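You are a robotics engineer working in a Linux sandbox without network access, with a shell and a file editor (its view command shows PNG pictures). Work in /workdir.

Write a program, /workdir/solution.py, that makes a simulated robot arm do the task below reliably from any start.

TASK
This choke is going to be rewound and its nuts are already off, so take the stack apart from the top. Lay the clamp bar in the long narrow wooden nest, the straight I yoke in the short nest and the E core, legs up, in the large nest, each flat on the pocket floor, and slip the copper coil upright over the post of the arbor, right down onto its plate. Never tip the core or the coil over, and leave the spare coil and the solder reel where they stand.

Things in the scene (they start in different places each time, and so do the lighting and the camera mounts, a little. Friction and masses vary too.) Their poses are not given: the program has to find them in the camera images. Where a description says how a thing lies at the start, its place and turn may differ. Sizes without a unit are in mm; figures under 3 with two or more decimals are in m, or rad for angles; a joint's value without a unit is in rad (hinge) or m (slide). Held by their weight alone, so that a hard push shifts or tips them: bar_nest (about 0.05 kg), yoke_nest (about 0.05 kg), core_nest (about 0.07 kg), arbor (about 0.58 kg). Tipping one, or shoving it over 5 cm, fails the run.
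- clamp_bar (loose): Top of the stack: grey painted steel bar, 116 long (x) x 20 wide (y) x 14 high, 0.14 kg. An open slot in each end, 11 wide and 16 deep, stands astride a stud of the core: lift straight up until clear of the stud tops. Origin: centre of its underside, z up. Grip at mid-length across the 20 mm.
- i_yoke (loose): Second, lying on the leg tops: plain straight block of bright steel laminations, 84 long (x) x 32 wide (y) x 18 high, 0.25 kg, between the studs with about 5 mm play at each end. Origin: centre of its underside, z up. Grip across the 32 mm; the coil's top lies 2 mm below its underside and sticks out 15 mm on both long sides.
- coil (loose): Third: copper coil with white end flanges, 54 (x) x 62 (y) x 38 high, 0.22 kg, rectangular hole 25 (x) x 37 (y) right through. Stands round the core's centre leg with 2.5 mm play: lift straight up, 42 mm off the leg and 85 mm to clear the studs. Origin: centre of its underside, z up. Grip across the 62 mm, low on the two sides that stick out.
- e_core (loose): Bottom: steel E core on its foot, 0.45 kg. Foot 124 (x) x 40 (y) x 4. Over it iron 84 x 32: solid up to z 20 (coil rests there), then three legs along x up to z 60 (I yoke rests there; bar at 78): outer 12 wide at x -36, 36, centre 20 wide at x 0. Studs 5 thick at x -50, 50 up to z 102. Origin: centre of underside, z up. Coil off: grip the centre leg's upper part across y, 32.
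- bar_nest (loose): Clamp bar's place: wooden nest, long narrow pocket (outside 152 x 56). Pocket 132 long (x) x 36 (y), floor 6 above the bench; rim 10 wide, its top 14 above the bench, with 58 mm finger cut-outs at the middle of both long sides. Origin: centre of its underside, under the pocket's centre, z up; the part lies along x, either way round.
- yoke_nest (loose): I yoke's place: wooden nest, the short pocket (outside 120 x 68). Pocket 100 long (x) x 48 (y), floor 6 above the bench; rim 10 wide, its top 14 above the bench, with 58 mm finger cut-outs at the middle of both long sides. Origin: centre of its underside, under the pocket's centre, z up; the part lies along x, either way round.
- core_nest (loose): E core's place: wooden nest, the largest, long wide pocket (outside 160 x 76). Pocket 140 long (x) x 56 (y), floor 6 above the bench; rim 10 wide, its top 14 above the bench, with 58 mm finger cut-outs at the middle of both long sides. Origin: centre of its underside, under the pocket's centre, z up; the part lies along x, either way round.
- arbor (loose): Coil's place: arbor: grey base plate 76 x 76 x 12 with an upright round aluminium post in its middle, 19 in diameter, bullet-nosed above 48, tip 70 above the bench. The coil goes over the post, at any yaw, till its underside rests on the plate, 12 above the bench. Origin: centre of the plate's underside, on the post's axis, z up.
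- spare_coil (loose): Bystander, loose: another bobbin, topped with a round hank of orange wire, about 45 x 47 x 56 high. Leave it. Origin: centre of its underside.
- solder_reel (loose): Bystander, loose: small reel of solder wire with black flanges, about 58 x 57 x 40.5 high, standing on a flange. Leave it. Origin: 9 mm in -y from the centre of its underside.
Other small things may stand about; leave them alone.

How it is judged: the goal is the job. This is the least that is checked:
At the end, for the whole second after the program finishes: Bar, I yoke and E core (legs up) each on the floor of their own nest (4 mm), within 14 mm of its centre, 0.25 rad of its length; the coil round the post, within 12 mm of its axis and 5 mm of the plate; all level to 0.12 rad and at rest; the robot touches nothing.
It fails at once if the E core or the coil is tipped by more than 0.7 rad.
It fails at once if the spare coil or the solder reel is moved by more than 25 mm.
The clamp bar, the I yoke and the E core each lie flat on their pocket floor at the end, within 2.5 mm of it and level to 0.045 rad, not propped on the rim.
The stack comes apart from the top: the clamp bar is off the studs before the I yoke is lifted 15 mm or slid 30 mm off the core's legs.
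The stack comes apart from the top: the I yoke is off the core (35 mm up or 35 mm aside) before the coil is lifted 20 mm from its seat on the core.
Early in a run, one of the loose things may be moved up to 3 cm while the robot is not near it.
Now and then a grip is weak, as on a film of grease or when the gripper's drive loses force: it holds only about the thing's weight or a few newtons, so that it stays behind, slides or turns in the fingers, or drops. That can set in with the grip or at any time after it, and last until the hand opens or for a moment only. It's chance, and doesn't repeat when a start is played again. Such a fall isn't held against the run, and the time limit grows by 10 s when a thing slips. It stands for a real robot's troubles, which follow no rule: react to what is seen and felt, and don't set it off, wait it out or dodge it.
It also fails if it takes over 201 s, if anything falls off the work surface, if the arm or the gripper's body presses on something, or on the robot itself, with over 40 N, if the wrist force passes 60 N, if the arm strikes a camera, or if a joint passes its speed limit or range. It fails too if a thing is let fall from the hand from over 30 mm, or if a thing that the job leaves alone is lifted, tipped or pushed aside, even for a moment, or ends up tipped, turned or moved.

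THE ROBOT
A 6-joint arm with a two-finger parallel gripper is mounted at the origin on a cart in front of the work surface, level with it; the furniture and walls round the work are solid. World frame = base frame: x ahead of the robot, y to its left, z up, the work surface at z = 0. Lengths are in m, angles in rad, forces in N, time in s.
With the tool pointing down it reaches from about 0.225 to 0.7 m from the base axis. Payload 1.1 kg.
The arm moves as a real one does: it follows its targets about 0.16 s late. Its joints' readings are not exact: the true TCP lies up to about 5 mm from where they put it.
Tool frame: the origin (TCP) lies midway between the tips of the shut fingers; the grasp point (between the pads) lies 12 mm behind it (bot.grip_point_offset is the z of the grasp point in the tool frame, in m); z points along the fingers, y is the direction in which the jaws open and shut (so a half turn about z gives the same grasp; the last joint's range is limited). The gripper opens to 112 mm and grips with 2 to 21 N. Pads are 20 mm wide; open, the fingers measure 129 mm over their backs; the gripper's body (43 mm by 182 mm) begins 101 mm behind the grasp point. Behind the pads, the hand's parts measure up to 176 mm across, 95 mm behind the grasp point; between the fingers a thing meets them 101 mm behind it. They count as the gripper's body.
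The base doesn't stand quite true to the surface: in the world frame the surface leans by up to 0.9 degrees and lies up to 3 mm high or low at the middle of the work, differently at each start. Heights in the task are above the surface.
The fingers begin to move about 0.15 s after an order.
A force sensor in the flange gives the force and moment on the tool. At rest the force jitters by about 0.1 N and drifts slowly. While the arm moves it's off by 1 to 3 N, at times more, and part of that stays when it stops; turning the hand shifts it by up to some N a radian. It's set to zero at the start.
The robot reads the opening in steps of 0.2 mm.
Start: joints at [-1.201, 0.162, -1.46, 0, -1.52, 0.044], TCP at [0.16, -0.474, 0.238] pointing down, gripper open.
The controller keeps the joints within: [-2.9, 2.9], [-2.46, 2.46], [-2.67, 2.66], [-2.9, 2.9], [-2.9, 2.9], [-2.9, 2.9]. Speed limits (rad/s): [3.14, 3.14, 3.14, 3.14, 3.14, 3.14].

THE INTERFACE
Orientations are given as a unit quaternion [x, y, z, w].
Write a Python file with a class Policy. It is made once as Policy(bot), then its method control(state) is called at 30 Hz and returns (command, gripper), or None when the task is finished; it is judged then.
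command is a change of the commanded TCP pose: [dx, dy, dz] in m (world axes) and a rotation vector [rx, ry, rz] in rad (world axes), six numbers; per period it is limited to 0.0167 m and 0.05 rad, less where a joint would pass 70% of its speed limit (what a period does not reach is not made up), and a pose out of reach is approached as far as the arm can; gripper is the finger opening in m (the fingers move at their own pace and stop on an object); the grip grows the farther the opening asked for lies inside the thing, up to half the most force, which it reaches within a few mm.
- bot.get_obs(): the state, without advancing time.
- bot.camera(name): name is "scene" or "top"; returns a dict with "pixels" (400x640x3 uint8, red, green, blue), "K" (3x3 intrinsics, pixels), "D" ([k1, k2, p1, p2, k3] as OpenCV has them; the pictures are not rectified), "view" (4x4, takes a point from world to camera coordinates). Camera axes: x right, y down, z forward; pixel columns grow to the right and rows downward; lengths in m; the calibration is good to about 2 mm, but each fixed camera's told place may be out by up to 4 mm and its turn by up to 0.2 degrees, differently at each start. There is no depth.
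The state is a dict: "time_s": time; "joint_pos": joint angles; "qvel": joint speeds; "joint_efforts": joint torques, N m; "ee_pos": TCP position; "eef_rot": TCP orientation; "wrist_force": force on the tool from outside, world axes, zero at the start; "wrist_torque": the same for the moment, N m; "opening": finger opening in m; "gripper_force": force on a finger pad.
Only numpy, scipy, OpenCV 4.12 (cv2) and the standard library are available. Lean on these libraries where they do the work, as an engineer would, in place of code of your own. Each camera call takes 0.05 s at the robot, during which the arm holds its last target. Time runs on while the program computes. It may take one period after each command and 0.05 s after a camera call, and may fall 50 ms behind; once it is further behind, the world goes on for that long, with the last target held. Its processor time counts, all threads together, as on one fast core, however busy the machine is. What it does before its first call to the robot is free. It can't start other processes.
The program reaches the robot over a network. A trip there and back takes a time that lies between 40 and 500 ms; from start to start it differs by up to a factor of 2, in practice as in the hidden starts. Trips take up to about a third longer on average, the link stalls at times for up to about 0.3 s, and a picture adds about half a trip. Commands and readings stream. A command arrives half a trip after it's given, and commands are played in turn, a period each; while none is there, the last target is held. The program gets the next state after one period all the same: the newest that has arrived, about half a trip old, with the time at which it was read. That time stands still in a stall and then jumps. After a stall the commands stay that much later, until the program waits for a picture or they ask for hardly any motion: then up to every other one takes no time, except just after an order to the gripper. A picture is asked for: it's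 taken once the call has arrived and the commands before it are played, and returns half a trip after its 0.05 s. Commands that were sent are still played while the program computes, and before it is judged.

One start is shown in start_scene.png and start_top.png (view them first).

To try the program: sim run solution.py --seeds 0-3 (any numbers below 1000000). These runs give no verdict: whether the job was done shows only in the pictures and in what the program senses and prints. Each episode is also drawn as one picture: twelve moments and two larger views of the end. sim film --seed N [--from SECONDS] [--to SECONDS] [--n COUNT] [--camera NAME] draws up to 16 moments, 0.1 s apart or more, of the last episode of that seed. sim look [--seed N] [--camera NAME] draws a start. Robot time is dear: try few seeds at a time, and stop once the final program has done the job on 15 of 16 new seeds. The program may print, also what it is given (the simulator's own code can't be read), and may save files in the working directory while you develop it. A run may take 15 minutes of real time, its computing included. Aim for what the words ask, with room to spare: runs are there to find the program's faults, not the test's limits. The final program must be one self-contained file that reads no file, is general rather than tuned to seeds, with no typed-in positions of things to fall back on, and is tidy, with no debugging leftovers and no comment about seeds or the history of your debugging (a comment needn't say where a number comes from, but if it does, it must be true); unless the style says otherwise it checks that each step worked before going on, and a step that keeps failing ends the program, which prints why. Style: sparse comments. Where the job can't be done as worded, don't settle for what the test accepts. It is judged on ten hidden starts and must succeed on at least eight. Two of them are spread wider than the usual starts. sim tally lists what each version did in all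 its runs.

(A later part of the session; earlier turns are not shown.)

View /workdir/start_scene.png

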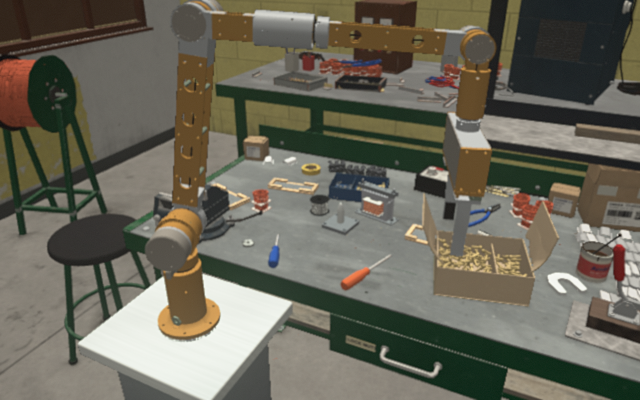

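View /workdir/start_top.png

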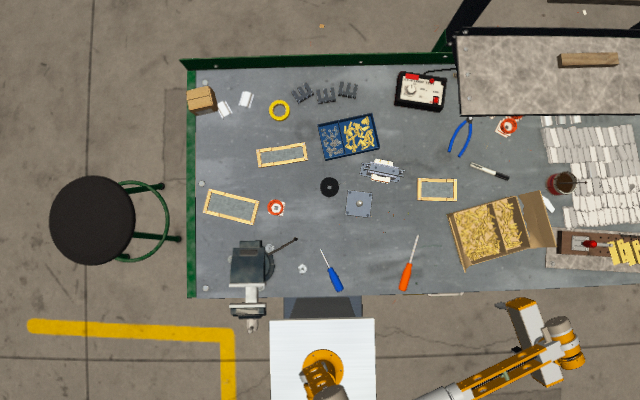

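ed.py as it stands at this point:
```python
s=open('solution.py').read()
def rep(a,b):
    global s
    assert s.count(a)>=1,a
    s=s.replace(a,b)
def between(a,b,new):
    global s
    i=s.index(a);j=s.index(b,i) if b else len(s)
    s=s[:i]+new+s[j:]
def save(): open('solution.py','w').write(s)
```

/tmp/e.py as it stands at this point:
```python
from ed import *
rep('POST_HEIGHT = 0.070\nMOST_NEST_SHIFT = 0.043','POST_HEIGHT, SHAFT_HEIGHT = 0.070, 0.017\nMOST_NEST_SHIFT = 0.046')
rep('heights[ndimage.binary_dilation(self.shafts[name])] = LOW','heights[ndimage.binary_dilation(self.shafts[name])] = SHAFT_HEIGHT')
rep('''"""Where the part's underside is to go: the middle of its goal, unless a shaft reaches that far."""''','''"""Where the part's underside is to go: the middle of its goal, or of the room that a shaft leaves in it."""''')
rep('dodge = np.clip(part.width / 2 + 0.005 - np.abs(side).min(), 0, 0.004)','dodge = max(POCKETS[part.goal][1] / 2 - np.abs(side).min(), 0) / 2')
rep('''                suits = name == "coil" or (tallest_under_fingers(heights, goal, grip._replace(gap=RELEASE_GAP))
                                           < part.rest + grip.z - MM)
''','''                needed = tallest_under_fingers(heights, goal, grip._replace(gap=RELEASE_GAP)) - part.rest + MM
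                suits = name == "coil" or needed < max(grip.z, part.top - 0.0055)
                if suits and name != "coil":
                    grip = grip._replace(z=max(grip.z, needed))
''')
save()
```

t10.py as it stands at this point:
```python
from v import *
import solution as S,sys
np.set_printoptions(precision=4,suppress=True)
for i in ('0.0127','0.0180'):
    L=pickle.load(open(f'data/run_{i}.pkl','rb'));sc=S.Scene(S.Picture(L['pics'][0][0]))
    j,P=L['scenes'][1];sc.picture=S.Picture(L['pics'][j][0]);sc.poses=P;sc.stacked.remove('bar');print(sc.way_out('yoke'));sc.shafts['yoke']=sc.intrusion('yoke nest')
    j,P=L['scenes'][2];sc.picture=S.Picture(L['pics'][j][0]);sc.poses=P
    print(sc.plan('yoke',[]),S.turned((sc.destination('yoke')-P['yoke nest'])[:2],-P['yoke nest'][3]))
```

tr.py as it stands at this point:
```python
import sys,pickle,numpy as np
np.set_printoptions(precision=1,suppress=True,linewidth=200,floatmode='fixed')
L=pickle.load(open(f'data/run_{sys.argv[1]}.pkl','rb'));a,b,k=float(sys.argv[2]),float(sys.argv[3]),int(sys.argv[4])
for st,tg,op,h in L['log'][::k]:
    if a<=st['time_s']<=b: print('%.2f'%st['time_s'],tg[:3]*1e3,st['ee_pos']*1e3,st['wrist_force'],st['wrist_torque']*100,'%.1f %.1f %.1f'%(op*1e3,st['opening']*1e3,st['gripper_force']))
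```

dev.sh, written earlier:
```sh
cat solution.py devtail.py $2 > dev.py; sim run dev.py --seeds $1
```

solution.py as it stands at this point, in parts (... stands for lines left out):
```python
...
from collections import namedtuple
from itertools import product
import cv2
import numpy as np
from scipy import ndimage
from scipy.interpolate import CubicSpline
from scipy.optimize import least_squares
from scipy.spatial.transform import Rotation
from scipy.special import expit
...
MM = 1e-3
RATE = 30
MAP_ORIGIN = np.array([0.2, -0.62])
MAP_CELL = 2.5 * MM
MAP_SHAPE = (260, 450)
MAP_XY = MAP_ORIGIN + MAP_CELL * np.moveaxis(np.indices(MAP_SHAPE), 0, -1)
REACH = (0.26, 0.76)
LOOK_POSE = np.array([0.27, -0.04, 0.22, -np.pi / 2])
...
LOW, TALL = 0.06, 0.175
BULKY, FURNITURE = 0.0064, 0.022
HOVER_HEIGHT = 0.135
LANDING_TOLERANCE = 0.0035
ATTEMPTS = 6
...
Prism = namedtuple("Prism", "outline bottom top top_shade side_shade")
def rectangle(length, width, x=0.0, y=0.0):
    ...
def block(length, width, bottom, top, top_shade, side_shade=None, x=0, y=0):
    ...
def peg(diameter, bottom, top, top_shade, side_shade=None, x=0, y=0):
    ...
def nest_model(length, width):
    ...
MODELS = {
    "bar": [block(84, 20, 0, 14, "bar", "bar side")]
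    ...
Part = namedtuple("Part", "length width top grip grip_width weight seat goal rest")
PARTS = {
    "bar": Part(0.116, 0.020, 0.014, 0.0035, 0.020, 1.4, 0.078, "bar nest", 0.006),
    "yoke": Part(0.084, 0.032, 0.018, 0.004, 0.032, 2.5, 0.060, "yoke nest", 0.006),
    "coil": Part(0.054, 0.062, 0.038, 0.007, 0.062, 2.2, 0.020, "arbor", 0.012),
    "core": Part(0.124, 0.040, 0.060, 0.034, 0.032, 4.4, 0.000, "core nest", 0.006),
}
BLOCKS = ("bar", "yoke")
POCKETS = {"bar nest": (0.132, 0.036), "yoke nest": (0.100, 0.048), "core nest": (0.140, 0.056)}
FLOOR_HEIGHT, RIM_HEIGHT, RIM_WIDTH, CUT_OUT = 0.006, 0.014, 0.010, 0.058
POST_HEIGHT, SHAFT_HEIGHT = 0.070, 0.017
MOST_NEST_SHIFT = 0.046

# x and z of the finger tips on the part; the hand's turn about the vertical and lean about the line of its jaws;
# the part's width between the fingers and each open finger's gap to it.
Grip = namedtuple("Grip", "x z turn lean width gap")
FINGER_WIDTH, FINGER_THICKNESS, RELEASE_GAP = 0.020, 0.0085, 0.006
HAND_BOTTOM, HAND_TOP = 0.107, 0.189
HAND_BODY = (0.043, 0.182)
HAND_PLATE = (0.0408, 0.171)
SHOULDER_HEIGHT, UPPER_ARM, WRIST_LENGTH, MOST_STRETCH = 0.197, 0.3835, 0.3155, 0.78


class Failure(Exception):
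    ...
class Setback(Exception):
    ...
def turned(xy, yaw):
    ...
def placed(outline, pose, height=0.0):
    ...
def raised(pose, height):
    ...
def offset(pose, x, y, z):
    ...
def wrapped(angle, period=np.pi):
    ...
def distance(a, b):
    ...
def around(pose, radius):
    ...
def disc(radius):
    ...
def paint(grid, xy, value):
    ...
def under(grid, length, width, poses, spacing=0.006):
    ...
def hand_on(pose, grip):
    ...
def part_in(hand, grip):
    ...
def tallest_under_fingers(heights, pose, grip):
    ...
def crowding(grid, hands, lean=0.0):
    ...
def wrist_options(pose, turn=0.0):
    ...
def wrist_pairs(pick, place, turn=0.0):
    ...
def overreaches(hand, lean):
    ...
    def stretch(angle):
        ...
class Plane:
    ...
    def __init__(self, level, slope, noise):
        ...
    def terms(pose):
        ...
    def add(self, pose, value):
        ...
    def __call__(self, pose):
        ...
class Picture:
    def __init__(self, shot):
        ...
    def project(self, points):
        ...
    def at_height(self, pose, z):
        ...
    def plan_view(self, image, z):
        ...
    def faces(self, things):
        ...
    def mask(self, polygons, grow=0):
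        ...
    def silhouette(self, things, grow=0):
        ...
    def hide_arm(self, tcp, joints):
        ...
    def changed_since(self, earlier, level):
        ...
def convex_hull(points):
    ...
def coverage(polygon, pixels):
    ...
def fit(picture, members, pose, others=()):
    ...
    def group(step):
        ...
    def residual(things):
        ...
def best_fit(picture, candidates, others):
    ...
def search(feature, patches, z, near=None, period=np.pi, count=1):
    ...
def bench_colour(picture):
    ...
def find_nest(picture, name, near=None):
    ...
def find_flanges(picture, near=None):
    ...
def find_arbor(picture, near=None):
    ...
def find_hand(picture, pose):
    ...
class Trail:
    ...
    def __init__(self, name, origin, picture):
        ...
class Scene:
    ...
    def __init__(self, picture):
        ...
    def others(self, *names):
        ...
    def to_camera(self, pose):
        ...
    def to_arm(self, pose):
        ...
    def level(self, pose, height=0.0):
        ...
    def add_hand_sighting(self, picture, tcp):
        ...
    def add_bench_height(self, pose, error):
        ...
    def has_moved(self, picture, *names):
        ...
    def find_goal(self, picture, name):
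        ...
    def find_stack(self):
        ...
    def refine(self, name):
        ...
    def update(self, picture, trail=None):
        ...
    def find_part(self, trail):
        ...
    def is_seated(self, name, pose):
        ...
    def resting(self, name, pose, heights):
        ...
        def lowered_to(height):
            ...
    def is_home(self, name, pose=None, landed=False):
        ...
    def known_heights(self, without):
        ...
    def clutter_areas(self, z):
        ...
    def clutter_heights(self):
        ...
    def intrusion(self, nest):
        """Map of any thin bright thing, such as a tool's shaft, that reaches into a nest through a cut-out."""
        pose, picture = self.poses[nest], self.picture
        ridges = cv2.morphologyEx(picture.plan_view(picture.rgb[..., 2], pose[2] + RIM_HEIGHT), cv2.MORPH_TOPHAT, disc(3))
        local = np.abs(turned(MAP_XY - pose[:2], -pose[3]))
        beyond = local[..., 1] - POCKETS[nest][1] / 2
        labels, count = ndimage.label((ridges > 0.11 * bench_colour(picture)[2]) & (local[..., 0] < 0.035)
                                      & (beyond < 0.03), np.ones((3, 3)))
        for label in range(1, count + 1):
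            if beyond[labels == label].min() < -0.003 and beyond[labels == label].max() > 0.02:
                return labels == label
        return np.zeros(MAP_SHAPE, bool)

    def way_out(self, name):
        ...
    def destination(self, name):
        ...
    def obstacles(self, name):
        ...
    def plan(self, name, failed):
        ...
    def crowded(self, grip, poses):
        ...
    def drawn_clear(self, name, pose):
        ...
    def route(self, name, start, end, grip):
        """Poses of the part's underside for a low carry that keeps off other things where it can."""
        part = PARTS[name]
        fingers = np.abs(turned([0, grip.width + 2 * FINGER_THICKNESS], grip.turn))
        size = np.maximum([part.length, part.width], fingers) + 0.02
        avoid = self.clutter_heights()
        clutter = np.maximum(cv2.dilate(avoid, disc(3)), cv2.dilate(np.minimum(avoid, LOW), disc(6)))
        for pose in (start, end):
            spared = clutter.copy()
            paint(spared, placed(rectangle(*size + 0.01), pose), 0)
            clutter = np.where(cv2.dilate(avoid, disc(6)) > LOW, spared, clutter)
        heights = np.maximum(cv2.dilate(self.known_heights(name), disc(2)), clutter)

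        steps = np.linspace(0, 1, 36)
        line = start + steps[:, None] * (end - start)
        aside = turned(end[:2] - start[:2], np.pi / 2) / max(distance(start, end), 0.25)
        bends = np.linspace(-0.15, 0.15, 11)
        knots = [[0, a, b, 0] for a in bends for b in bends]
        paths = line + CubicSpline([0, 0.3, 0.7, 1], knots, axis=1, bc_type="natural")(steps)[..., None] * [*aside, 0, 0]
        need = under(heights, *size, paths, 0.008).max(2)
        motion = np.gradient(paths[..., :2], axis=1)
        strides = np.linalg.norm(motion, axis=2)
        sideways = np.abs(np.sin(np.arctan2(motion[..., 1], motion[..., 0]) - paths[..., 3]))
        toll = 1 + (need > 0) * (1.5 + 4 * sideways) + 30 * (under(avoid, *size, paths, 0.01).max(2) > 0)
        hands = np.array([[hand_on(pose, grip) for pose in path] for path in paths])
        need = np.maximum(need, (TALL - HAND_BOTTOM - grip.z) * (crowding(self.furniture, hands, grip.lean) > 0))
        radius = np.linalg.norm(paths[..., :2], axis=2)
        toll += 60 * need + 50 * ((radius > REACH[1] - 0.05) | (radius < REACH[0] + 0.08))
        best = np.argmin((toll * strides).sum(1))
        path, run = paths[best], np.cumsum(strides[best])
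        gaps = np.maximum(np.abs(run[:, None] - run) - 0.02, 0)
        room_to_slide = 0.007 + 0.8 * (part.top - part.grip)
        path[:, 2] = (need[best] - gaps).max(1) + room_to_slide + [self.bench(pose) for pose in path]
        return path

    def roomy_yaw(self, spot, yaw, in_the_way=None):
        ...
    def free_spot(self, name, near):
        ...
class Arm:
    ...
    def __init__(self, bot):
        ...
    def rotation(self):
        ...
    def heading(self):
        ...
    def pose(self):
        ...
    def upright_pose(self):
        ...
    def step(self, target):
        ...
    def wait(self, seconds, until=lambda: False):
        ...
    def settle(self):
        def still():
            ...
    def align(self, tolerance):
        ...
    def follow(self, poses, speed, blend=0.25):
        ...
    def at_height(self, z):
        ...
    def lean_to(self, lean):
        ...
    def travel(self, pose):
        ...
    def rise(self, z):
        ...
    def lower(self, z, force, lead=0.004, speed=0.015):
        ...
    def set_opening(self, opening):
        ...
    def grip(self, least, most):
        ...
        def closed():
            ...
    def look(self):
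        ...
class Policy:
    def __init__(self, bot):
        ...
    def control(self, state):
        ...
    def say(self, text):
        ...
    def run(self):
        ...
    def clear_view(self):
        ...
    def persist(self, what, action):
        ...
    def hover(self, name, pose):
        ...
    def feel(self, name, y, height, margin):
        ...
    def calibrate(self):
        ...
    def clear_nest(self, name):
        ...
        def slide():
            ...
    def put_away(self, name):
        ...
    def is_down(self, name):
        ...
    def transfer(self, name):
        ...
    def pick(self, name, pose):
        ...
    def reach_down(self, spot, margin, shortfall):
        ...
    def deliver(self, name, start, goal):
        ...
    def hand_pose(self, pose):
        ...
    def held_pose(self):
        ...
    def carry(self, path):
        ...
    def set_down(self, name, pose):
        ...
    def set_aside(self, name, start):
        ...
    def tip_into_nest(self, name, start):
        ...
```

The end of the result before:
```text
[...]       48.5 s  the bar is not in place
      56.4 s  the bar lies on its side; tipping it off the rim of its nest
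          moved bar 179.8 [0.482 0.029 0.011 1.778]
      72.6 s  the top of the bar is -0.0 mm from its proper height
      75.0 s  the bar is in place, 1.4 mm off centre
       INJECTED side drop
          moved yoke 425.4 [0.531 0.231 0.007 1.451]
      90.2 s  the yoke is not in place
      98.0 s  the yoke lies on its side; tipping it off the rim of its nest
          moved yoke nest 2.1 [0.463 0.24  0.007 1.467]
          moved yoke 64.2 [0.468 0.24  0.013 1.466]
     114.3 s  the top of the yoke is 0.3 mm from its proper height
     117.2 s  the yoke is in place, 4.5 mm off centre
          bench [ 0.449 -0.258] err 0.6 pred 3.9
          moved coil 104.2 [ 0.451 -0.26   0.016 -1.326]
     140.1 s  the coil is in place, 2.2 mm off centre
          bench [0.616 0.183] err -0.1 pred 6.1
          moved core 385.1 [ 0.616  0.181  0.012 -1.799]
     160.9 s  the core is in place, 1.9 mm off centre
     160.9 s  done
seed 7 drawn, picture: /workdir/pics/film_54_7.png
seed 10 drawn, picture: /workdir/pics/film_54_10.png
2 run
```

```bash
cd /workdir && python3 -m pyflakes solution.py 2>&1 | head; awk 'length>120{print FILENAME": "FNR": "length}' solution.py; python3 - <<'E'
import re,collections
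s=open('solution.py').read()
c=collections.Counter(re.findall(r'[A-Za-z_]\w*',s))
names=set(re.findall(r'def (\w+)',s))|set(re.findall(r'\b([A-Z][A-Z_]{2,})\b',s))|set(re.findall(r'self\.(\w+)',s))
print([n for n in names if c[n]<2])
E
grep -n '#' solution.py; sed -n '/def plan(self/,/def drawn_clear/p' solution.py
```

```text
solution.py: 610: 122
solution.py: 718: 121
['MORPH_CLOSE', 'INTER_LINEAR', 'CC_STAT_AREA', 'TM_CCORR', 'CC_STAT_HEIGHT', 'control', 'MORPH_OPEN', 'MORPH_ELLIPSE', '__call__', 'MORPH_TOPHAT']
28:# Clutter is taken to be LOW, or TALL if its area is over BULKY; over FURNITURE it may also meet the hand's body.
35:# Faces with the same shade name are taken to have the same, unknown, colour.
78:# Heights above the part's underside: top, where it is gripped, and grip, of the finger tips.
79:# Heights of its underside above the bench: seat, in the stack, and rest, at its goal.
93:# x and z of the finger tips on the part; the hand's turn about the vertical and lean about the line of its jaws;
94:# the part's width between the fingers and each open finger's gap to it.
1171:        # It most likely rolled away from the stack, so it is rolled back.
    def plan(self, name, failed):
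        """A grip with room for the fingers, the part's start pose, and its goal pose if that grip suits the goal."""
        part, heights = PARTS[name], self.obstacles(name)
        reach = part.length / 2 - 0.006 if name in BLOCKS else 0
        ways = [(0.0, part.grip_width, [x for x in np.arange(-6, 7) * 0.008 if abs(x) <= reach + 1e-6])]
        if name in ("yoke", "coil") and name not in self.stacked:
            ways.append((np.pi / 2, part.length, [0.0]))
        options = []
        for turn, width, spots in ways:
            goal = self.destination(name)
            if name == "coil":
                beside_post = (heights > 0.02) & ~around(goal, 0.02)
                goal[3] = self.roomy_yaw(goal, self.poses[name][3] + turn, np.float32(beside_post)) - turn
            pairs = wrist_pairs(self.poses[name], goal, turn)
            holds = [(0.0, *pairs[0])]
            if self.crowded(Grip(0, part.grip, turn, 0, width, 0), pairs[0]):
                holds += [(lean, *pair) for lean in (-0.15, 0.15, -0.3, 0.3) for pair in pairs
                          if not any(overreaches(pose + [0, 0, 0, turn], lean) for pose in pair)]
            for x, gap, (lean, start, goal) in product(spots, (0.010, 0.007, 0.004), holds):
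                grip = Grip(x, part.grip + 0.005 * abs(lean), turn, lean, width, gap)
                blocked = tallest_under_fingers(heights, start, grip) - start[2] + self.bench(start)
                grip = grip._replace(z=max(grip.z, blocked + 0.002))
                needed = tallest_under_fingers(heights, goal, grip._replace(gap=RELEASE_GAP)) - part.rest + MM
                suits = name == "coil" or needed < max(grip.z, part.top - 0.0055)
                if suits and name != "coil":
                    grip = grip._replace(z=max(grip.z, needed))
                crowded = self.crowded(grip, (start, goal))
                cost = abs(x) + 3 * (grip.z - part.grip) + 3 * (0.01 - gap) + 0.02 * turn + 0.03 * abs(lean)
                cost += 0.05 * (not suits) + 0.03 * (crowded > 0) + 0.3 * crowded + (grip.z > part.top - 0.005)
                cost += 0.001 * abs(goal[3] - start[3])
                cost += sum(0.2 * np.exp(-abs(x - old.x) / 0.01) for old in failed if old.turn == turn)
                options.append((cost, grip._replace(z=min(grip.z, part.top - 0.005)), start, goal if suits else None))
        return min(options, key=lambda option: option[0])[1:]

    def crowded(self, grip, poses):
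        hands = [hand_on(pose, grip) for pose in poses]
        return sum(crowding(self.furniture, hand, grip.lean) for hand in hands if hand[2] + HAND_BOTTOM < TALL)

    def drawn_clear(self, name, pose):
```

```bash
cd /workdir && cat > /tmp/e.py <<'E'
from ed import *
between('''            for x, gap, (lean, start, goal) in product(''','    def crowded(','''            for x, gap, (lean, start, goal) in product(spots, (0.010, 0.007, 0.004), holds):
                grip = Grip(x, part.grip + 0.005 * abs(lean), turn, lean, width, gap)
                grip, suits = self.fit_fingers(name, grip, start, goal, heights)
                crowded = self.crowded(grip, (start, goal))
                cost = abs(x) + 3 * (grip.z - part.grip) + 3 * (0.01 - gap) + 0.02 * turn + 0.03 * abs(lean)
                cost += 0.05 * (not suits) + 0.03 * (crowded > 0) + 0.3 * crowded + (grip.z > highest)
                cost += 0.001 * abs(goal[3] - start[3])
                cost += sum(0.2 * np.exp(-abs(x - old.x) / 0.01) for old in failed if old.turn == turn)
                options.append((cost, grip._replace(z=min(grip.z, highest)), start, goal if suits else None))
        return min(options, key=lambda option: option[0])[1:]

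    def fit_fingers(self, name, grip, start, goal, heights):
        """Raise a grip until the fingers clear what lies at the start and, if they can, at the goal."""
        part = PARTS[name]
        blocked = tallest_under_fingers(heights, start, grip) - start[2] + self.bench(start)
        grip = grip._replace(z=max(grip.z, blocked + 0.002))
        if name == "coil":
            return grip, True
        needed = tallest_under_fingers(heights, goal, grip._replace(gap=RELEASE_GAP)) - part.rest + MM
        if needed > part.top - LEAST_OVERLAP:
            return grip, False
        return grip._replace(z=max(grip.z, needed)), True

''')
rep('''        reach = part.length / 2 - 0.006 if name in BLOCKS else 0
''','''        highest = part.top - LEAST_OVERLAP
        reach = part.length / 2 - 0.006 if name in BLOCKS else 0
''')
rep('FINGER_WIDTH, FINGER_THICKNESS, RELEASE_GAP = 0.020, 0.0085, 0.006','FINGER_WIDTH, FINGER_THICKNESS = 0.020, 0.0085\nRELEASE_GAP, LEAST_OVERLAP = 0.006, 0.0048')
rep('''        ridges = cv2.morphologyEx(picture.plan_view(picture.rgb[..., 2], pose[2] + RIM_HEIGHT), cv2.MORPH_TOPHAT, disc(3))
''','''        blue = picture.plan_view(picture.rgb[..., 2], pose[2] + RIM_HEIGHT)
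        ridges = cv2.morphologyEx(blue, cv2.MORPH_TOPHAT, disc(3))
''')
rep('''        paths = line + CubicSpline([0, 0.3, 0.7, 1], knots, axis=1, bc_type="natural")(steps)[..., None] * [*aside, 0, 0]
''','''        bows = CubicSpline([0, 0.3, 0.7, 1], knots, axis=1, bc_type="natural")(steps)
        paths = line + bows[..., None] * [*aside, 0, 0]
''')
rep('''# Heights above the part's underside: top, where it is gripped, and grip, of the finger tips.
# Heights of its underside above the bench: seat, in the stack, and rest, at its goal.''','''# Heights above the part's underside: top, of the piece that is gripped, and grip, of the finger tips.
# Heights of its underside above the bench: seat, in the stack, and rest, at its goal.''')
save()
E
PYTHONPATH=. python3 /tmp/e.py; python3 t10.py; awk 'length>120' solution.py; sh dev.sh 3,8
```

```text
[ 0.0248 -0.0087  0.      0.    ]
(Grip(x=np.float64(0.0), z=np.float32(0.012000001), turn=0.0, lean=0.0, width=0.032, gap=0.01), array([ 0.5288, -0.2497,  0.0602, -2.5041]), array([ 0.4177, -0.2992,  0.0052, -1.544 ])) [-0.     -0.0013]
[ 0.0438 -0.0141  0.      0.    ]
(Grip(x=np.float64(0.008), z=0.00475, turn=0.0, lean=-0.15, width=0.032, gap=0.01), array([ 0.5526, -0.2883,  0.0636, -0.8993]), array([ 0.4096, -0.3115,  0.0096, -1.7184])) [ 0.     -0.0054]
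seed 3: ran (154.64 s, 5.67 s of it while the program computed)
  peaks (forces smoothed over 0.04 s; joint_speed as a share of its limit): {'wrist_N': 11.4, 'joint_speed': 0.41}
  printed:
          bench [ 0.529 -0.25 ] err 0.5 pred 0.0
          moved bar nest 19.9 [ 0.455 -0.064  0.     1.355]
          bench [0.603 0.147] err 2.9 pred 0.4
          bench [ 0.455 -0.064] err -1.8 pred 1.6
          moved bar 203.1 [ 0.454 -0.063  0.007 -1.789]
      38.6 s  the bar is in place, 2.0 mm off centre
    id 0.0127
      38.6 s  something reaches into the yoke nest; sliding the nest 26 mm
          moved yoke nest 24.9 [ 4.160e-01 -2.990e-01 -1.000e-03  1.597e+00]
      59.6 s  yoke: it slipped out of the fingers
          moved yoke 3.9 [ 0.526 -0.246  0.06   0.647]
      63.2 s  the yoke is not in place
          moved yoke 121.8 [ 0.416 -0.299  0.005 -1.537]
      84.6 s  the yoke is in place, 0.3 mm off centre
      95.1 s  coil: it slipped out of the fingers
          moved coil 2.9 [ 0.527 -0.248  0.02   0.633]
          moved core 2.9 [ 0.527 -0.248  0.     0.633]
      98.7 s  the coil is not in place
          bench [0.561 0.298] err 0.4 pred 3.2
          moved coil 546.6 [ 0.56   0.298  0.015 -1.454]
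     129.4 s  the coil is in place, 0.9 mm off centre
          bench [0.603 0.147] err 0.5 pred 2.9
          moved core 401.2 [ 0.601  0.147  0.009 -1.509]
     152.7 s  the core is in place, 1.9 mm off centre
     152.7 s  done
seed 8: ran (129.68 s, 3.56 s of it while the program computed)
  peaks (forces smoothed over 0.04 s; joint_speed as a share of its limit): {'wrist_N': 12.5, 'joint_speed': 0.4}
  printed:
          bench [ 0.553 -0.289] err 3.7 pred 0.0
          moved bar nest 17.4 [0.698 0.11  0.003 1.493]
          bench [0.698 0.11 ] err -0.1 pred 2.8
          bench [0.698 0.11 ] err -0.2 pred 2.7
          moved bar 420.7 [ 0.697  0.107  0.009 -1.65 ]
      41.7 s  the bar is in place, 3.0 mm off centre
    id 0.0180
      41.7 s  something reaches into the yoke nest; sliding the nest 46 mm
          moved yoke nest 44.0 [ 0.407 -0.312  0.004  1.423]
          grip yoke [ 0.008   0.0048  0.     -0.15    0.032   0.01  ]
          moved yoke 143.5 [ 0.411 -0.31   0.01  -1.802]
      79.4 s  the top of the yoke is 0.3 mm from its proper height
      82.1 s  the yoke is in place, 4.7 mm off centre
          bench [0.51  0.339] err 1.1 pred 2.0
          moved coil 628.2 [0.511 0.339 0.015 0.93 ]
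     110.0 s  the coil is in place, 1.7 mm off centre
          bench [ 0.433 -0.114] err -0.3 pred 3.6
          moved core 209.9 [ 0.433 -0.116  0.009 -1.378]
     127.9 s  the core is in place, 2.0 mm off centre
     127.9 s  done
seed 3 drawn, picture: /workdir/pics/film_56_3.png
seed 8 drawn, picture: /workdir/pics/film_56_8.png
2 run
```

```bash
cd /workdir && python3 tr.py 0.0127 56.5 60 3; echo; python3 tr.py 0.0127 91 95.3 3; echo;  python3 tr.py 0.0127 69 74 6
```

```text
56.51 [ 527.5 -246.2   79.6] [ 527.5 -246.3   86.1] [ 0.7 -3.1 -0.9] [-3.7 -3.1  2.4] 52.0 51.9 0.0
56.62 [ 527.5 -246.2   79.1] [ 527.5 -246.3   86.0] [ 0.6 -2.8 -0.7] [-2.5 -2.0  3.3] 52.0 51.9 0.0
56.72 [ 527.5 -246.2   79.0] [ 527.5 -246.3   86.0] [ 0.8 -2.8 -0.9] [-1.7 -2.7  3.1] 52.0 51.9 0.0
56.83 [ 527.5 -246.2   78.2] [ 527.6 -246.4   85.2] [ 0.6 -2.8 -0.4] [-2.8 -2.1  2.4] 52.0 51.9 0.0
56.93 [ 527.5 -246.2   74.9] [ 527.5 -246.3   81.8] [ 0.5 -2.9 -0.6] [-3.9 -2.5  2.3] 52.0 51.9 0.0
57.02 [ 527.5 -246.2   72.6] [ 527.2 -246.2   79.6] [ 0.2 -2.9 -0.1] [-4.5 -0.5  3.0] 52.0 51.9 0.0
57.10 [ 527.5 -246.2   72.2] [ 527.3 -246.2   78.9] [ 0.6 -3.0 -0.2] [-3.9 -1.0  2.2] 52.0 51.9 0.0
57.23 [ 527.5 -246.2   72.2] [ 527.5 -246.3   78.5] [ 0.8 -2.5  0.7] [-3.0 -2.3  3.2] 52.0 51.9 0.0
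57.32 [ 527.5 -246.2   72.2] [ 527.6 -246.4   77.1] [ 0.3 -1.8 -0.3] [-2.7 -1.8  2.7] 52.0 51.9 0.0
57.41 [ 527.5 -246.2   72.2] [ 527.4 -246.3   74.6] [ 0.4 -2.6 -0.6] [-2.2 -0.1  2.3] 52.0 51.9 0.0
57.52 [ 527.5 -246.2   72.2] [ 527.3 -246.2   72.5] [ 0.6 -2.9 -0.1] [-3.4 -1.1  3.5] 20.0 51.9 0.0
57.62 [ 527.5 -246.2   72.2] [ 527.4 -246.3   72.1] [ 0.6 -2.7  0.2] [-2.9 -1.4  2.8] 20.0 51.9 0.0
57.73 [ 527.5 -246.2   72.2] [ 527.4 -246.3   72.0] [ 0.7 -2.8  0.2] [-3.2 -1.5  3.6] 20.0 51.9 0.0
57.83 [ 527.5 -246.2   72.2] [ 527.5 -246.3   72.0] [ 0.7 -2.8  0.1] [-3.9 -1.5  2.5] 20.0 51.9 0.0
57.92 [ 527.5 -246.2   72.2] [ 527.5 -246.3   72.0] [ 0.8 -2.6  0.3] [-4.1 -2.6  2.1] 20.0 51.9 0.0
58.02 [ 527.5 -246.2   72.2] [ 527.4 -246.3   72.0] [ 0.5 -2.9  0.1] [-1.7 -2.2  1.5] 20.0 48.4 0.0
58.12 [ 527.5 -246.2   72.2] [ 527.4 -246.3   72.0] [ 0.7 -2.9  0.2] [-3.1 -2.0  2.0] 20.0 36.3 0.0
58.23 [ 527.5 -246.2   72.2] [ 527.5 -246.4   72.0] [ 0.5 -2.1  0.3] [ 0.4 -1.5  3.2] 20.0 31.9 10.5
58.32 [ 527.5 -246.2   72.2] [ 527.5 -246.4   72.0] [ 0.6 -2.4  0.6] [-2.8 -0.2  2.4] 20.0 31.9 10.5
58.51 [ 527.5 -246.2   73.0] [ 527.5 -246.4   72.0] [ 0.6 -2.3  0.4] [-5.2  2.1  3.2] 20.0 31.9 10.5
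58.62 [ 527.5 -246.2   73.8] [ 527.5 -246.4   72.0] [ 0.5 -2.4  0.3] [-6.4 -2.0  1.3] 20.0 31.9 10.5
58.72 [ 527.5 -246.2   74.6] [ 527.5 -246.4   72.0] [ 0.7 -2.6  0.6] [-7.1 -3.1  1.8] 20.0 31.9 10.5
58.82 [ 527.5 -246.2   75.4] [ 527.5 -246.4   72.0] [ 0.6 -2.4  0.1] [-5.5 -5.9  1.3] 20.0 31.9 10.5
58.92 [ 527.5 -246.2   76.2] [ 527.4 -246.4   72.0] [ 0.9 -2.7  0.2] [ -8.6 -11.7   1.4] 20.0 31.9 10.5
59.00 [ 527.5 -246.2   77.0] [ 527.1 -246.2   72.0] [ 1.1 -2.8  0.0] [-11.4 -13.5   1.7] 20.0 31.9 10.5
59.11 [ 527.5 -246.2   79.0] [ 526.6 -245.9   72.0] [ 1.6 -2.6 -0.2] [-10.3 -13.2   2.1] 20.0 31.9 10.5
59.22 [ 527.5 -246.2   81.5] [ 526.1 -245.6   72.0] [ 1.3 -2.9 -0.4] [-10.6 -14.4   2.1] 20.0 31.9 10.5
59.32 [ 527.5 -246.2   84.0] [ 525.6 -245.4   72.1] [ 1.0 -3.0 -1.8] [ -7.7 -10.1   2.2] 20.0 31.9 10.5
59.42 [ 527.5 -246.2   85.7] [ 525.1 -245.1   72.3] [ 0.6 -2.7 -2.5] [-3.3 -3.7  3.0] 20.0 31.9 10.5
59.52 [ 527.5 -246.2   87.5] [ 525.4 -245.3   74.1] [ 0.4 -3.1 -2.8] [-1.5  0.1  1.8] 20.0 31.6 10.5
59.62 [ 527.5 -246.2   90.7] [ 526.9 -246.1   78.6] [-0.0 -2.3  0.4] [-4.8  0.8  1.5] 52.0 26.4 0.0
59.72 [ 527.5 -246.2   90.7] [ 528.0 -246.5   82.8] [ 0.3 -1.8 -0.3] [-1.8 -1.1  0.7] 52.0 20.8 0.0
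59.83 [ 527.5 -246.2   90.7] [ 527.9 -246.3   84.9] [-0.0 -2.8 -1.0] [-4.1 -2.2  2.0] 52.0 20.1 0.0
59.92 [ 527.5 -246.2   90.7] [ 527.6 -246.2   86.2] [ 0.4 -2.6 -0.8] [-3.8 -1.0  1.5] 52.0 20.1 0.0

91.02 [ 527.7 -248.0   37.8] [ 527.5 -247.9   44.8] [-0.2 -2.4 -0.3] [-3.0 -0.7  1.7] 82.0 81.9 0.0
91.14 [ 527.7 -248.0   36.7] [ 527.7 -248.0   43.7] [-0.0 -2.4 -0.4] [-1.8 -0.6  0.1] 82.0 81.9 0.0
91.24 [ 527.7 -248.0   35.0] [ 527.7 -248.0   42.0] [ 0.4 -2.9 -0.1] [-2.7 -0.1  3.1] 82.0 81.9 0.0
91.34 [ 527.7 -248.0   32.9] [ 527.6 -248.0   39.9] [ 0.1 -2.6 -0.2] [-3.2 -0.8  2.4] 82.0 81.9 0.0
91.45 [ 527.7 -248.0   31.2] [ 527.5 -247.9   38.2] [ 0.3 -2.6 -0.2] [-3.3 -1.5  1.9] 82.0 81.9 0.0
91.54 [ 527.7 -248.0   30.2] [ 527.6 -248.0   37.2] [ 0.3 -2.4 -0.4] [-2.6 -1.5  3.8] 82.0 81.9 0.0
91.64 [ 527.7 -248.0   29.1] [ 527.7 -248.0   36.1] [ 1.0 -3.2 -0.0] [-3.6 -1.8  3.4] 82.0 81.9 0.0
91.74 [ 527.7 -248.0   27.2] [ 527.6 -248.0   34.2] [ 0.2 -2.8 -0.1] [-3.1 -1.9  3.6] 82.0 81.9 0.0
91.84 [ 527.7 -248.0   27.2] [ 527.6 -247.9   32.2] [ 0.5 -2.5 -0.1] [-3.3 -2.6  2.3] 82.0 81.9 0.0
91.93 [ 527.7 -248.0   27.2] [ 527.6 -247.9   30.9] [ 0.5 -2.7 -0.7] [-3.4 -1.2  1.8] 82.0 81.9 0.0
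92.04 [ 527.7 -248.0   27.2] [ 527.6 -248.0   29.7] [ 0.5 -2.3  0.1] [-2.1 -0.6  1.6] 82.0 81.9 0.0
92.14 [ 527.7 -248.0   27.2] [ 527.6 -248.0   28.3] [ 0.2 -2.8  0.1] [-4.0 -0.7  2.3] 82.0 81.9 0.0
92.23 [ 527.7 -248.0   27.2] [ 527.5 -247.9   27.3] [ 0.3 -2.5 -0.4] [-2.5 -1.0  1.4] 50.0 81.9 0.0
92.33 [ 527.7 -248.0   27.2] [ 527.6 -247.9   27.0] [ 0.5 -2.1 -0.5] [-2.7 -1.5  1.0] 50.0 81.9 0.0
92.43 [ 527.7 -248.0   27.2] [ 527.6 -248.0   27.0] [ 0.6 -2.2 -0.4] [-2.3 -1.6  1.9] 50.0 81.9 0.0
92.55 [ 527.7 -248.0   27.2] [ 527.6 -248.0   27.0] [ 0.6 -2.3 -0.1] [-3.1 -1.4  2.5] 50.0 81.9 0.0
92.64 [ 527.7 -248.0   27.2] [ 527.6 -248.0   27.0] [ 0.4 -2.3 -0.5] [-1.5 -2.3  2.0] 50.0 81.9 0.0
92.74 [ 527.7 -248.0   27.2] [ 527.6 -248.0   26.9] [ 0.4 -2.4 -0.3] [-1.9 -1.7  2.1] 50.0 78.4 0.0
92.84 [ 527.7 -248.0   27.2] [ 527.6 -248.0   26.9] [ 0.5 -2.1 -0.6] [-1.6 -1.5  2.1] 50.0 66.3 0.0
92.93 [ 527.7 -248.0   27.2] [ 527.7 -248.2   27.0] [ 0.1 -2.7 -0.1] [-8.8  0.6  2.5] 50.0 62.1 10.5
93.03 [ 527.7 -248.0   27.2] [ 527.7 -248.2   27.0] [ 0.4 -2.6  0.2] [-8.1  0.4  2.8] 50.0 62.1 10.5
93.23 [ 527.7 -248.0   28.0] [ 527.8 -248.2   26.9] [ 0.5 -3.0 -0.4] [-13.5  -7.5   1.8] 50.0 61.8 10.5
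93.33 [ 527.7 -248.0   28.8] [ 527.8 -248.2   26.9] [ 0.7 -2.9 -0.4] [-13.6  -9.5   3.4] 50.0 61.8 10.5
93.44 [ 527.7 -248.0   29.6] [ 527.8 -248.2   26.9] [ 0.9 -3.0 -0.7] [-15.3 -10.3   2.4] 50.0 61.8 10.5
93.54 [ 527.7 -248.0   30.4] [ 527.7 -248.1   26.9] [ 0.9 -2.9 -0.7] [-14.9 -13.0   2.7] 50.0 61.8 10.5
93.64 [ 527.7 -248.0   31.2] [ 527.5 -247.9   27.0] [ 0.9 -3.0 -0.6] [-13.6 -13.0   2.4] 50.0 61.8 10.5
93.73 [ 527.7 -248.0   32.0] [ 527.2 -247.7   27.0] [ 1.4 -3.1 -0.5] [-15.3 -14.2   2.1] 50.0 61.8 10.5
93.84 [ 527.7 -248.0   34.0] [ 526.9 -247.4   27.0] [ 1.5 -3.5 -0.6] [-19.6 -21.9   2.0] 50.0 61.8 10.5
93.87 [ 527.7 -248.0   36.5] [ 526.9 -247.4   27.0] [ 1.9 -3.6 -0.9] [-21.2 -26.9   2.8] 50.0 61.8 10.5
94.04 [ 527.7 -248.0   39.0] [ 526.0 -247.4   27.5] [ 2.0 -3.4 -1.4] [-25.9 -26.1   3.3] 50.0 61.8 10.5
94.14 [ 527.7 -248.0   40.7] [ 525.5 -247.8   28.6] [ 0.9 -2.7 -1.5] [-11.9 -13.0   2.4] 50.0 61.8 10.5
94.24 [ 527.7 -248.0   42.5] [ 525.5 -247.8   29.4] [ 0.1 -2.8 -1.7] [-10.3  -3.3   2.9] 50.0 61.8 10.5
94.33 [ 527.7 -248.0   47.7] [ 525.7 -247.6   30.6] [ 0.0 -2.8 -1.6] [-3.7  1.1  1.7] 50.0 61.8 10.5
94.44 [ 527.7 -248.0   54.6] [ 526.5 -247.0   33.2] [ 0.2 -2.2 -1.8] [-5.6  0.3  2.5] 50.0 61.8 10.5
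94.54 [ 527.7 -248.0   61.6] [ 527.3 -246.4   36.1] [ 0.6 -1.9 -1.4] [ 2.2 -0.5  1.0] 50.0 61.8 10.5
94.64 [ 527.7 -248.0   68.6] [ 527.3 -246.4   38.8] [ 0.4 -1.7 -1.5] [-0.6 -0.6  2.2] 50.0 61.8 10.5
94.74 [ 527.7 -248.0   75.6] [ 527.3 -246.4   41.1] [ 0.4 -2.3 -2.3] [-0.4  0.8  1.2] 50.0 61.8 10.5
94.83 [ 527.7 -248.0   82.6] [ 527.2 -246.4   44.5] [-0.0 -3.0 -2.7] [-2.2 -0.6  1.4] 50.0 61.8 10.5
94.93 [ 527.7 -248.0   89.6] [ 527.1 -246.4   50.4] [-0.8 -2.0 -1.8] [4.8 3.9 1.6] 50.0 61.8 10.5
95.03 [ 527.7 -248.0   96.6] [ 527.5 -246.9   56.6] [ 0.4 -3.1 -1.1] [-3.1  1.3  3.0] 50.0 60.4 8.7
95.14 [ 527.7 -248.0   96.6] [ 529.5 -248.4   66.0] [ 0.7 -2.7 -0.5] [-1.0 -0.9  1.8] 82.0 51.0 0.0
95.24 [ 527.7 -248.0   96.6] [ 529.0 -248.2   72.4] [ 0.9 -2.5 -1.1] [-3.9 -2.7  3.3] 82.0 50.0 0.0

69.05 [ 524.6 -243.5   81.3] [ 524.5 -243.5   88.2] [ 0.4 -2.3  0.2] [-2.7  0.3  1.4] 52.0 51.9 0.0
69.24 [ 524.6 -243.5   79.6] [ 524.6 -243.6   86.6] [ 0.8 -3.3  0.2] [-4.0 -3.0  3.3] 52.0 51.9 0.0
69.44 [ 524.6 -243.5   76.1] [ 524.6 -243.6   83.0] [ 0.5 -2.3  0.2] [-2.5 -0.7  2.6] 52.0 51.9 0.0
69.64 [ 524.6 -243.5   73.0] [ 524.5 -243.5   79.9] [ 0.5 -2.9 -0.0] [-3.5 -1.5  1.9] 52.0 51.9 0.0
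69.84 [ 524.6 -243.5   72.2] [ 524.7 -243.6   77.5] [ 0.4 -3.1 -0.0] [-3.2 -2.5  2.7] 52.0 51.9 0.0
70.04 [ 524.6 -243.5   72.2] [ 524.5 -243.5   73.6] [ 0.3 -2.3 -0.2] [-2.2 -0.6  1.4] 52.0 51.9 0.0
70.24 [ 524.6 -243.5   72.2] [ 524.5 -243.5   72.1] [ 0.9 -2.7 -0.2] [-3.4 -0.6  2.2] 6.0 51.9 0.0
70.43 [ 524.6 -243.5   72.2] [ 524.6 -243.6   72.0] [ 0.9 -2.7 -0.2] [-3.1 -1.7  3.0] 6.0 51.9 0.0
70.63 [ 524.6 -243.5   72.2] [ 524.6 -243.6   72.0] [ 0.8 -2.6 -0.3] [-2.1 -1.4  3.1] 6.0 51.4 0.0
70.84 [ 524.6 -243.5   72.2] [ 524.7 -243.6   72.0] [ 0.3 -3.3 -0.3] [-11.7  -6.8   1.0] 6.0 31.9 10.5
71.13 [ 524.6 -243.5   72.8] [ 524.7 -243.6   72.0] [ 0.9 -3.1 -0.1] [-3.5 -0.4  2.4] 6.0 31.9 10.5
71.33 [ 524.6 -243.5   74.4] [ 524.7 -243.6   72.0] [ 0.7 -3.1  0.1] [-6.3 -3.7  3.6] 6.0 31.9 10.5
71.53 [ 524.6 -243.5   76.0] [ 524.7 -243.6   72.0] [ 1.0 -3.2 -0.2] [ -9.4 -11.9   1.3] 6.0 31.9 10.5
71.74 [ 524.6 -243.5   78.1] [ 523.8 -243.2   72.0] [ 1.1 -2.8 -0.3] [ -8.5 -15.9   3.0] 6.0 31.9 10.5
71.95 [ 524.6 -243.5   83.1] [ 522.8 -242.7   72.0] [ 0.6 -2.8 -1.0] [ -5.8 -12.2   1.7] 6.0 31.9 10.5
72.14 [ 524.6 -243.5   86.6] [ 522.2 -242.5   73.2] [ 0.5 -2.9 -3.3] [-4.5 -3.3  2.3] 6.0 31.9 10.5
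72.32 [ 524.6 -243.5   97.3] [ 523.7 -243.0   78.9] [ 0.2 -3.0 -3.4] [-2.5 -2.5  1.8] 6.0 31.9 10.5
72.53 [ 524.6 -243.5  111.3] [ 524.5 -243.3   84.8] [ 0.2 -2.2 -3.2] [-2.9 -2.4  2.3] 6.0 31.9 10.5
72.74 [ 524.6 -243.5  125.2] [ 524.3 -243.2   92.1] [-0.4 -2.4 -2.7] [-3.5 -1.6  1.5] 6.0 31.9 10.5
72.92 [ 524.6 -243.5  132.1] [ 524.7 -243.4  104.6] [-0.4 -2.6 -3.4] [-2.7 -3.7  1.3] 6.0 31.9 10.5
73.13 [ 523.2 -244.3  132.2] [ 524.7 -243.4  119.0] [ 0.2 -2.8 -3.7] [-2.7 -1.1  2.8] 6.0 31.9 10.5
73.33 [ 513.0 -249.3  132.1] [ 524.9 -243.5  129.8] [ 0.7 -3.2 -3.2] [-3.8 -2.6  2.0] 6.0 31.9 10.5
73.54 [ 494.1 -258.6  131.9] [ 524.5 -243.4  131.9] [ 0.6 -2.7 -3.4] [-1.8 -2.6  2.8] 6.0 31.9 10.5
73.75 [ 473.7 -268.6  131.7] [ 519.1 -247.0  133.9] [ 0.7 -2.3 -3.5] [-0.6 -4.7  2.8] 6.0 31.9 10.5
73.93 [ 453.3 -278.7  131.5] [ 504.6 -254.3  133.9] [ 0.6 -2.6 -3.8] [-0.9 -5.2  1.6] 6.0 31.9 10.5
```

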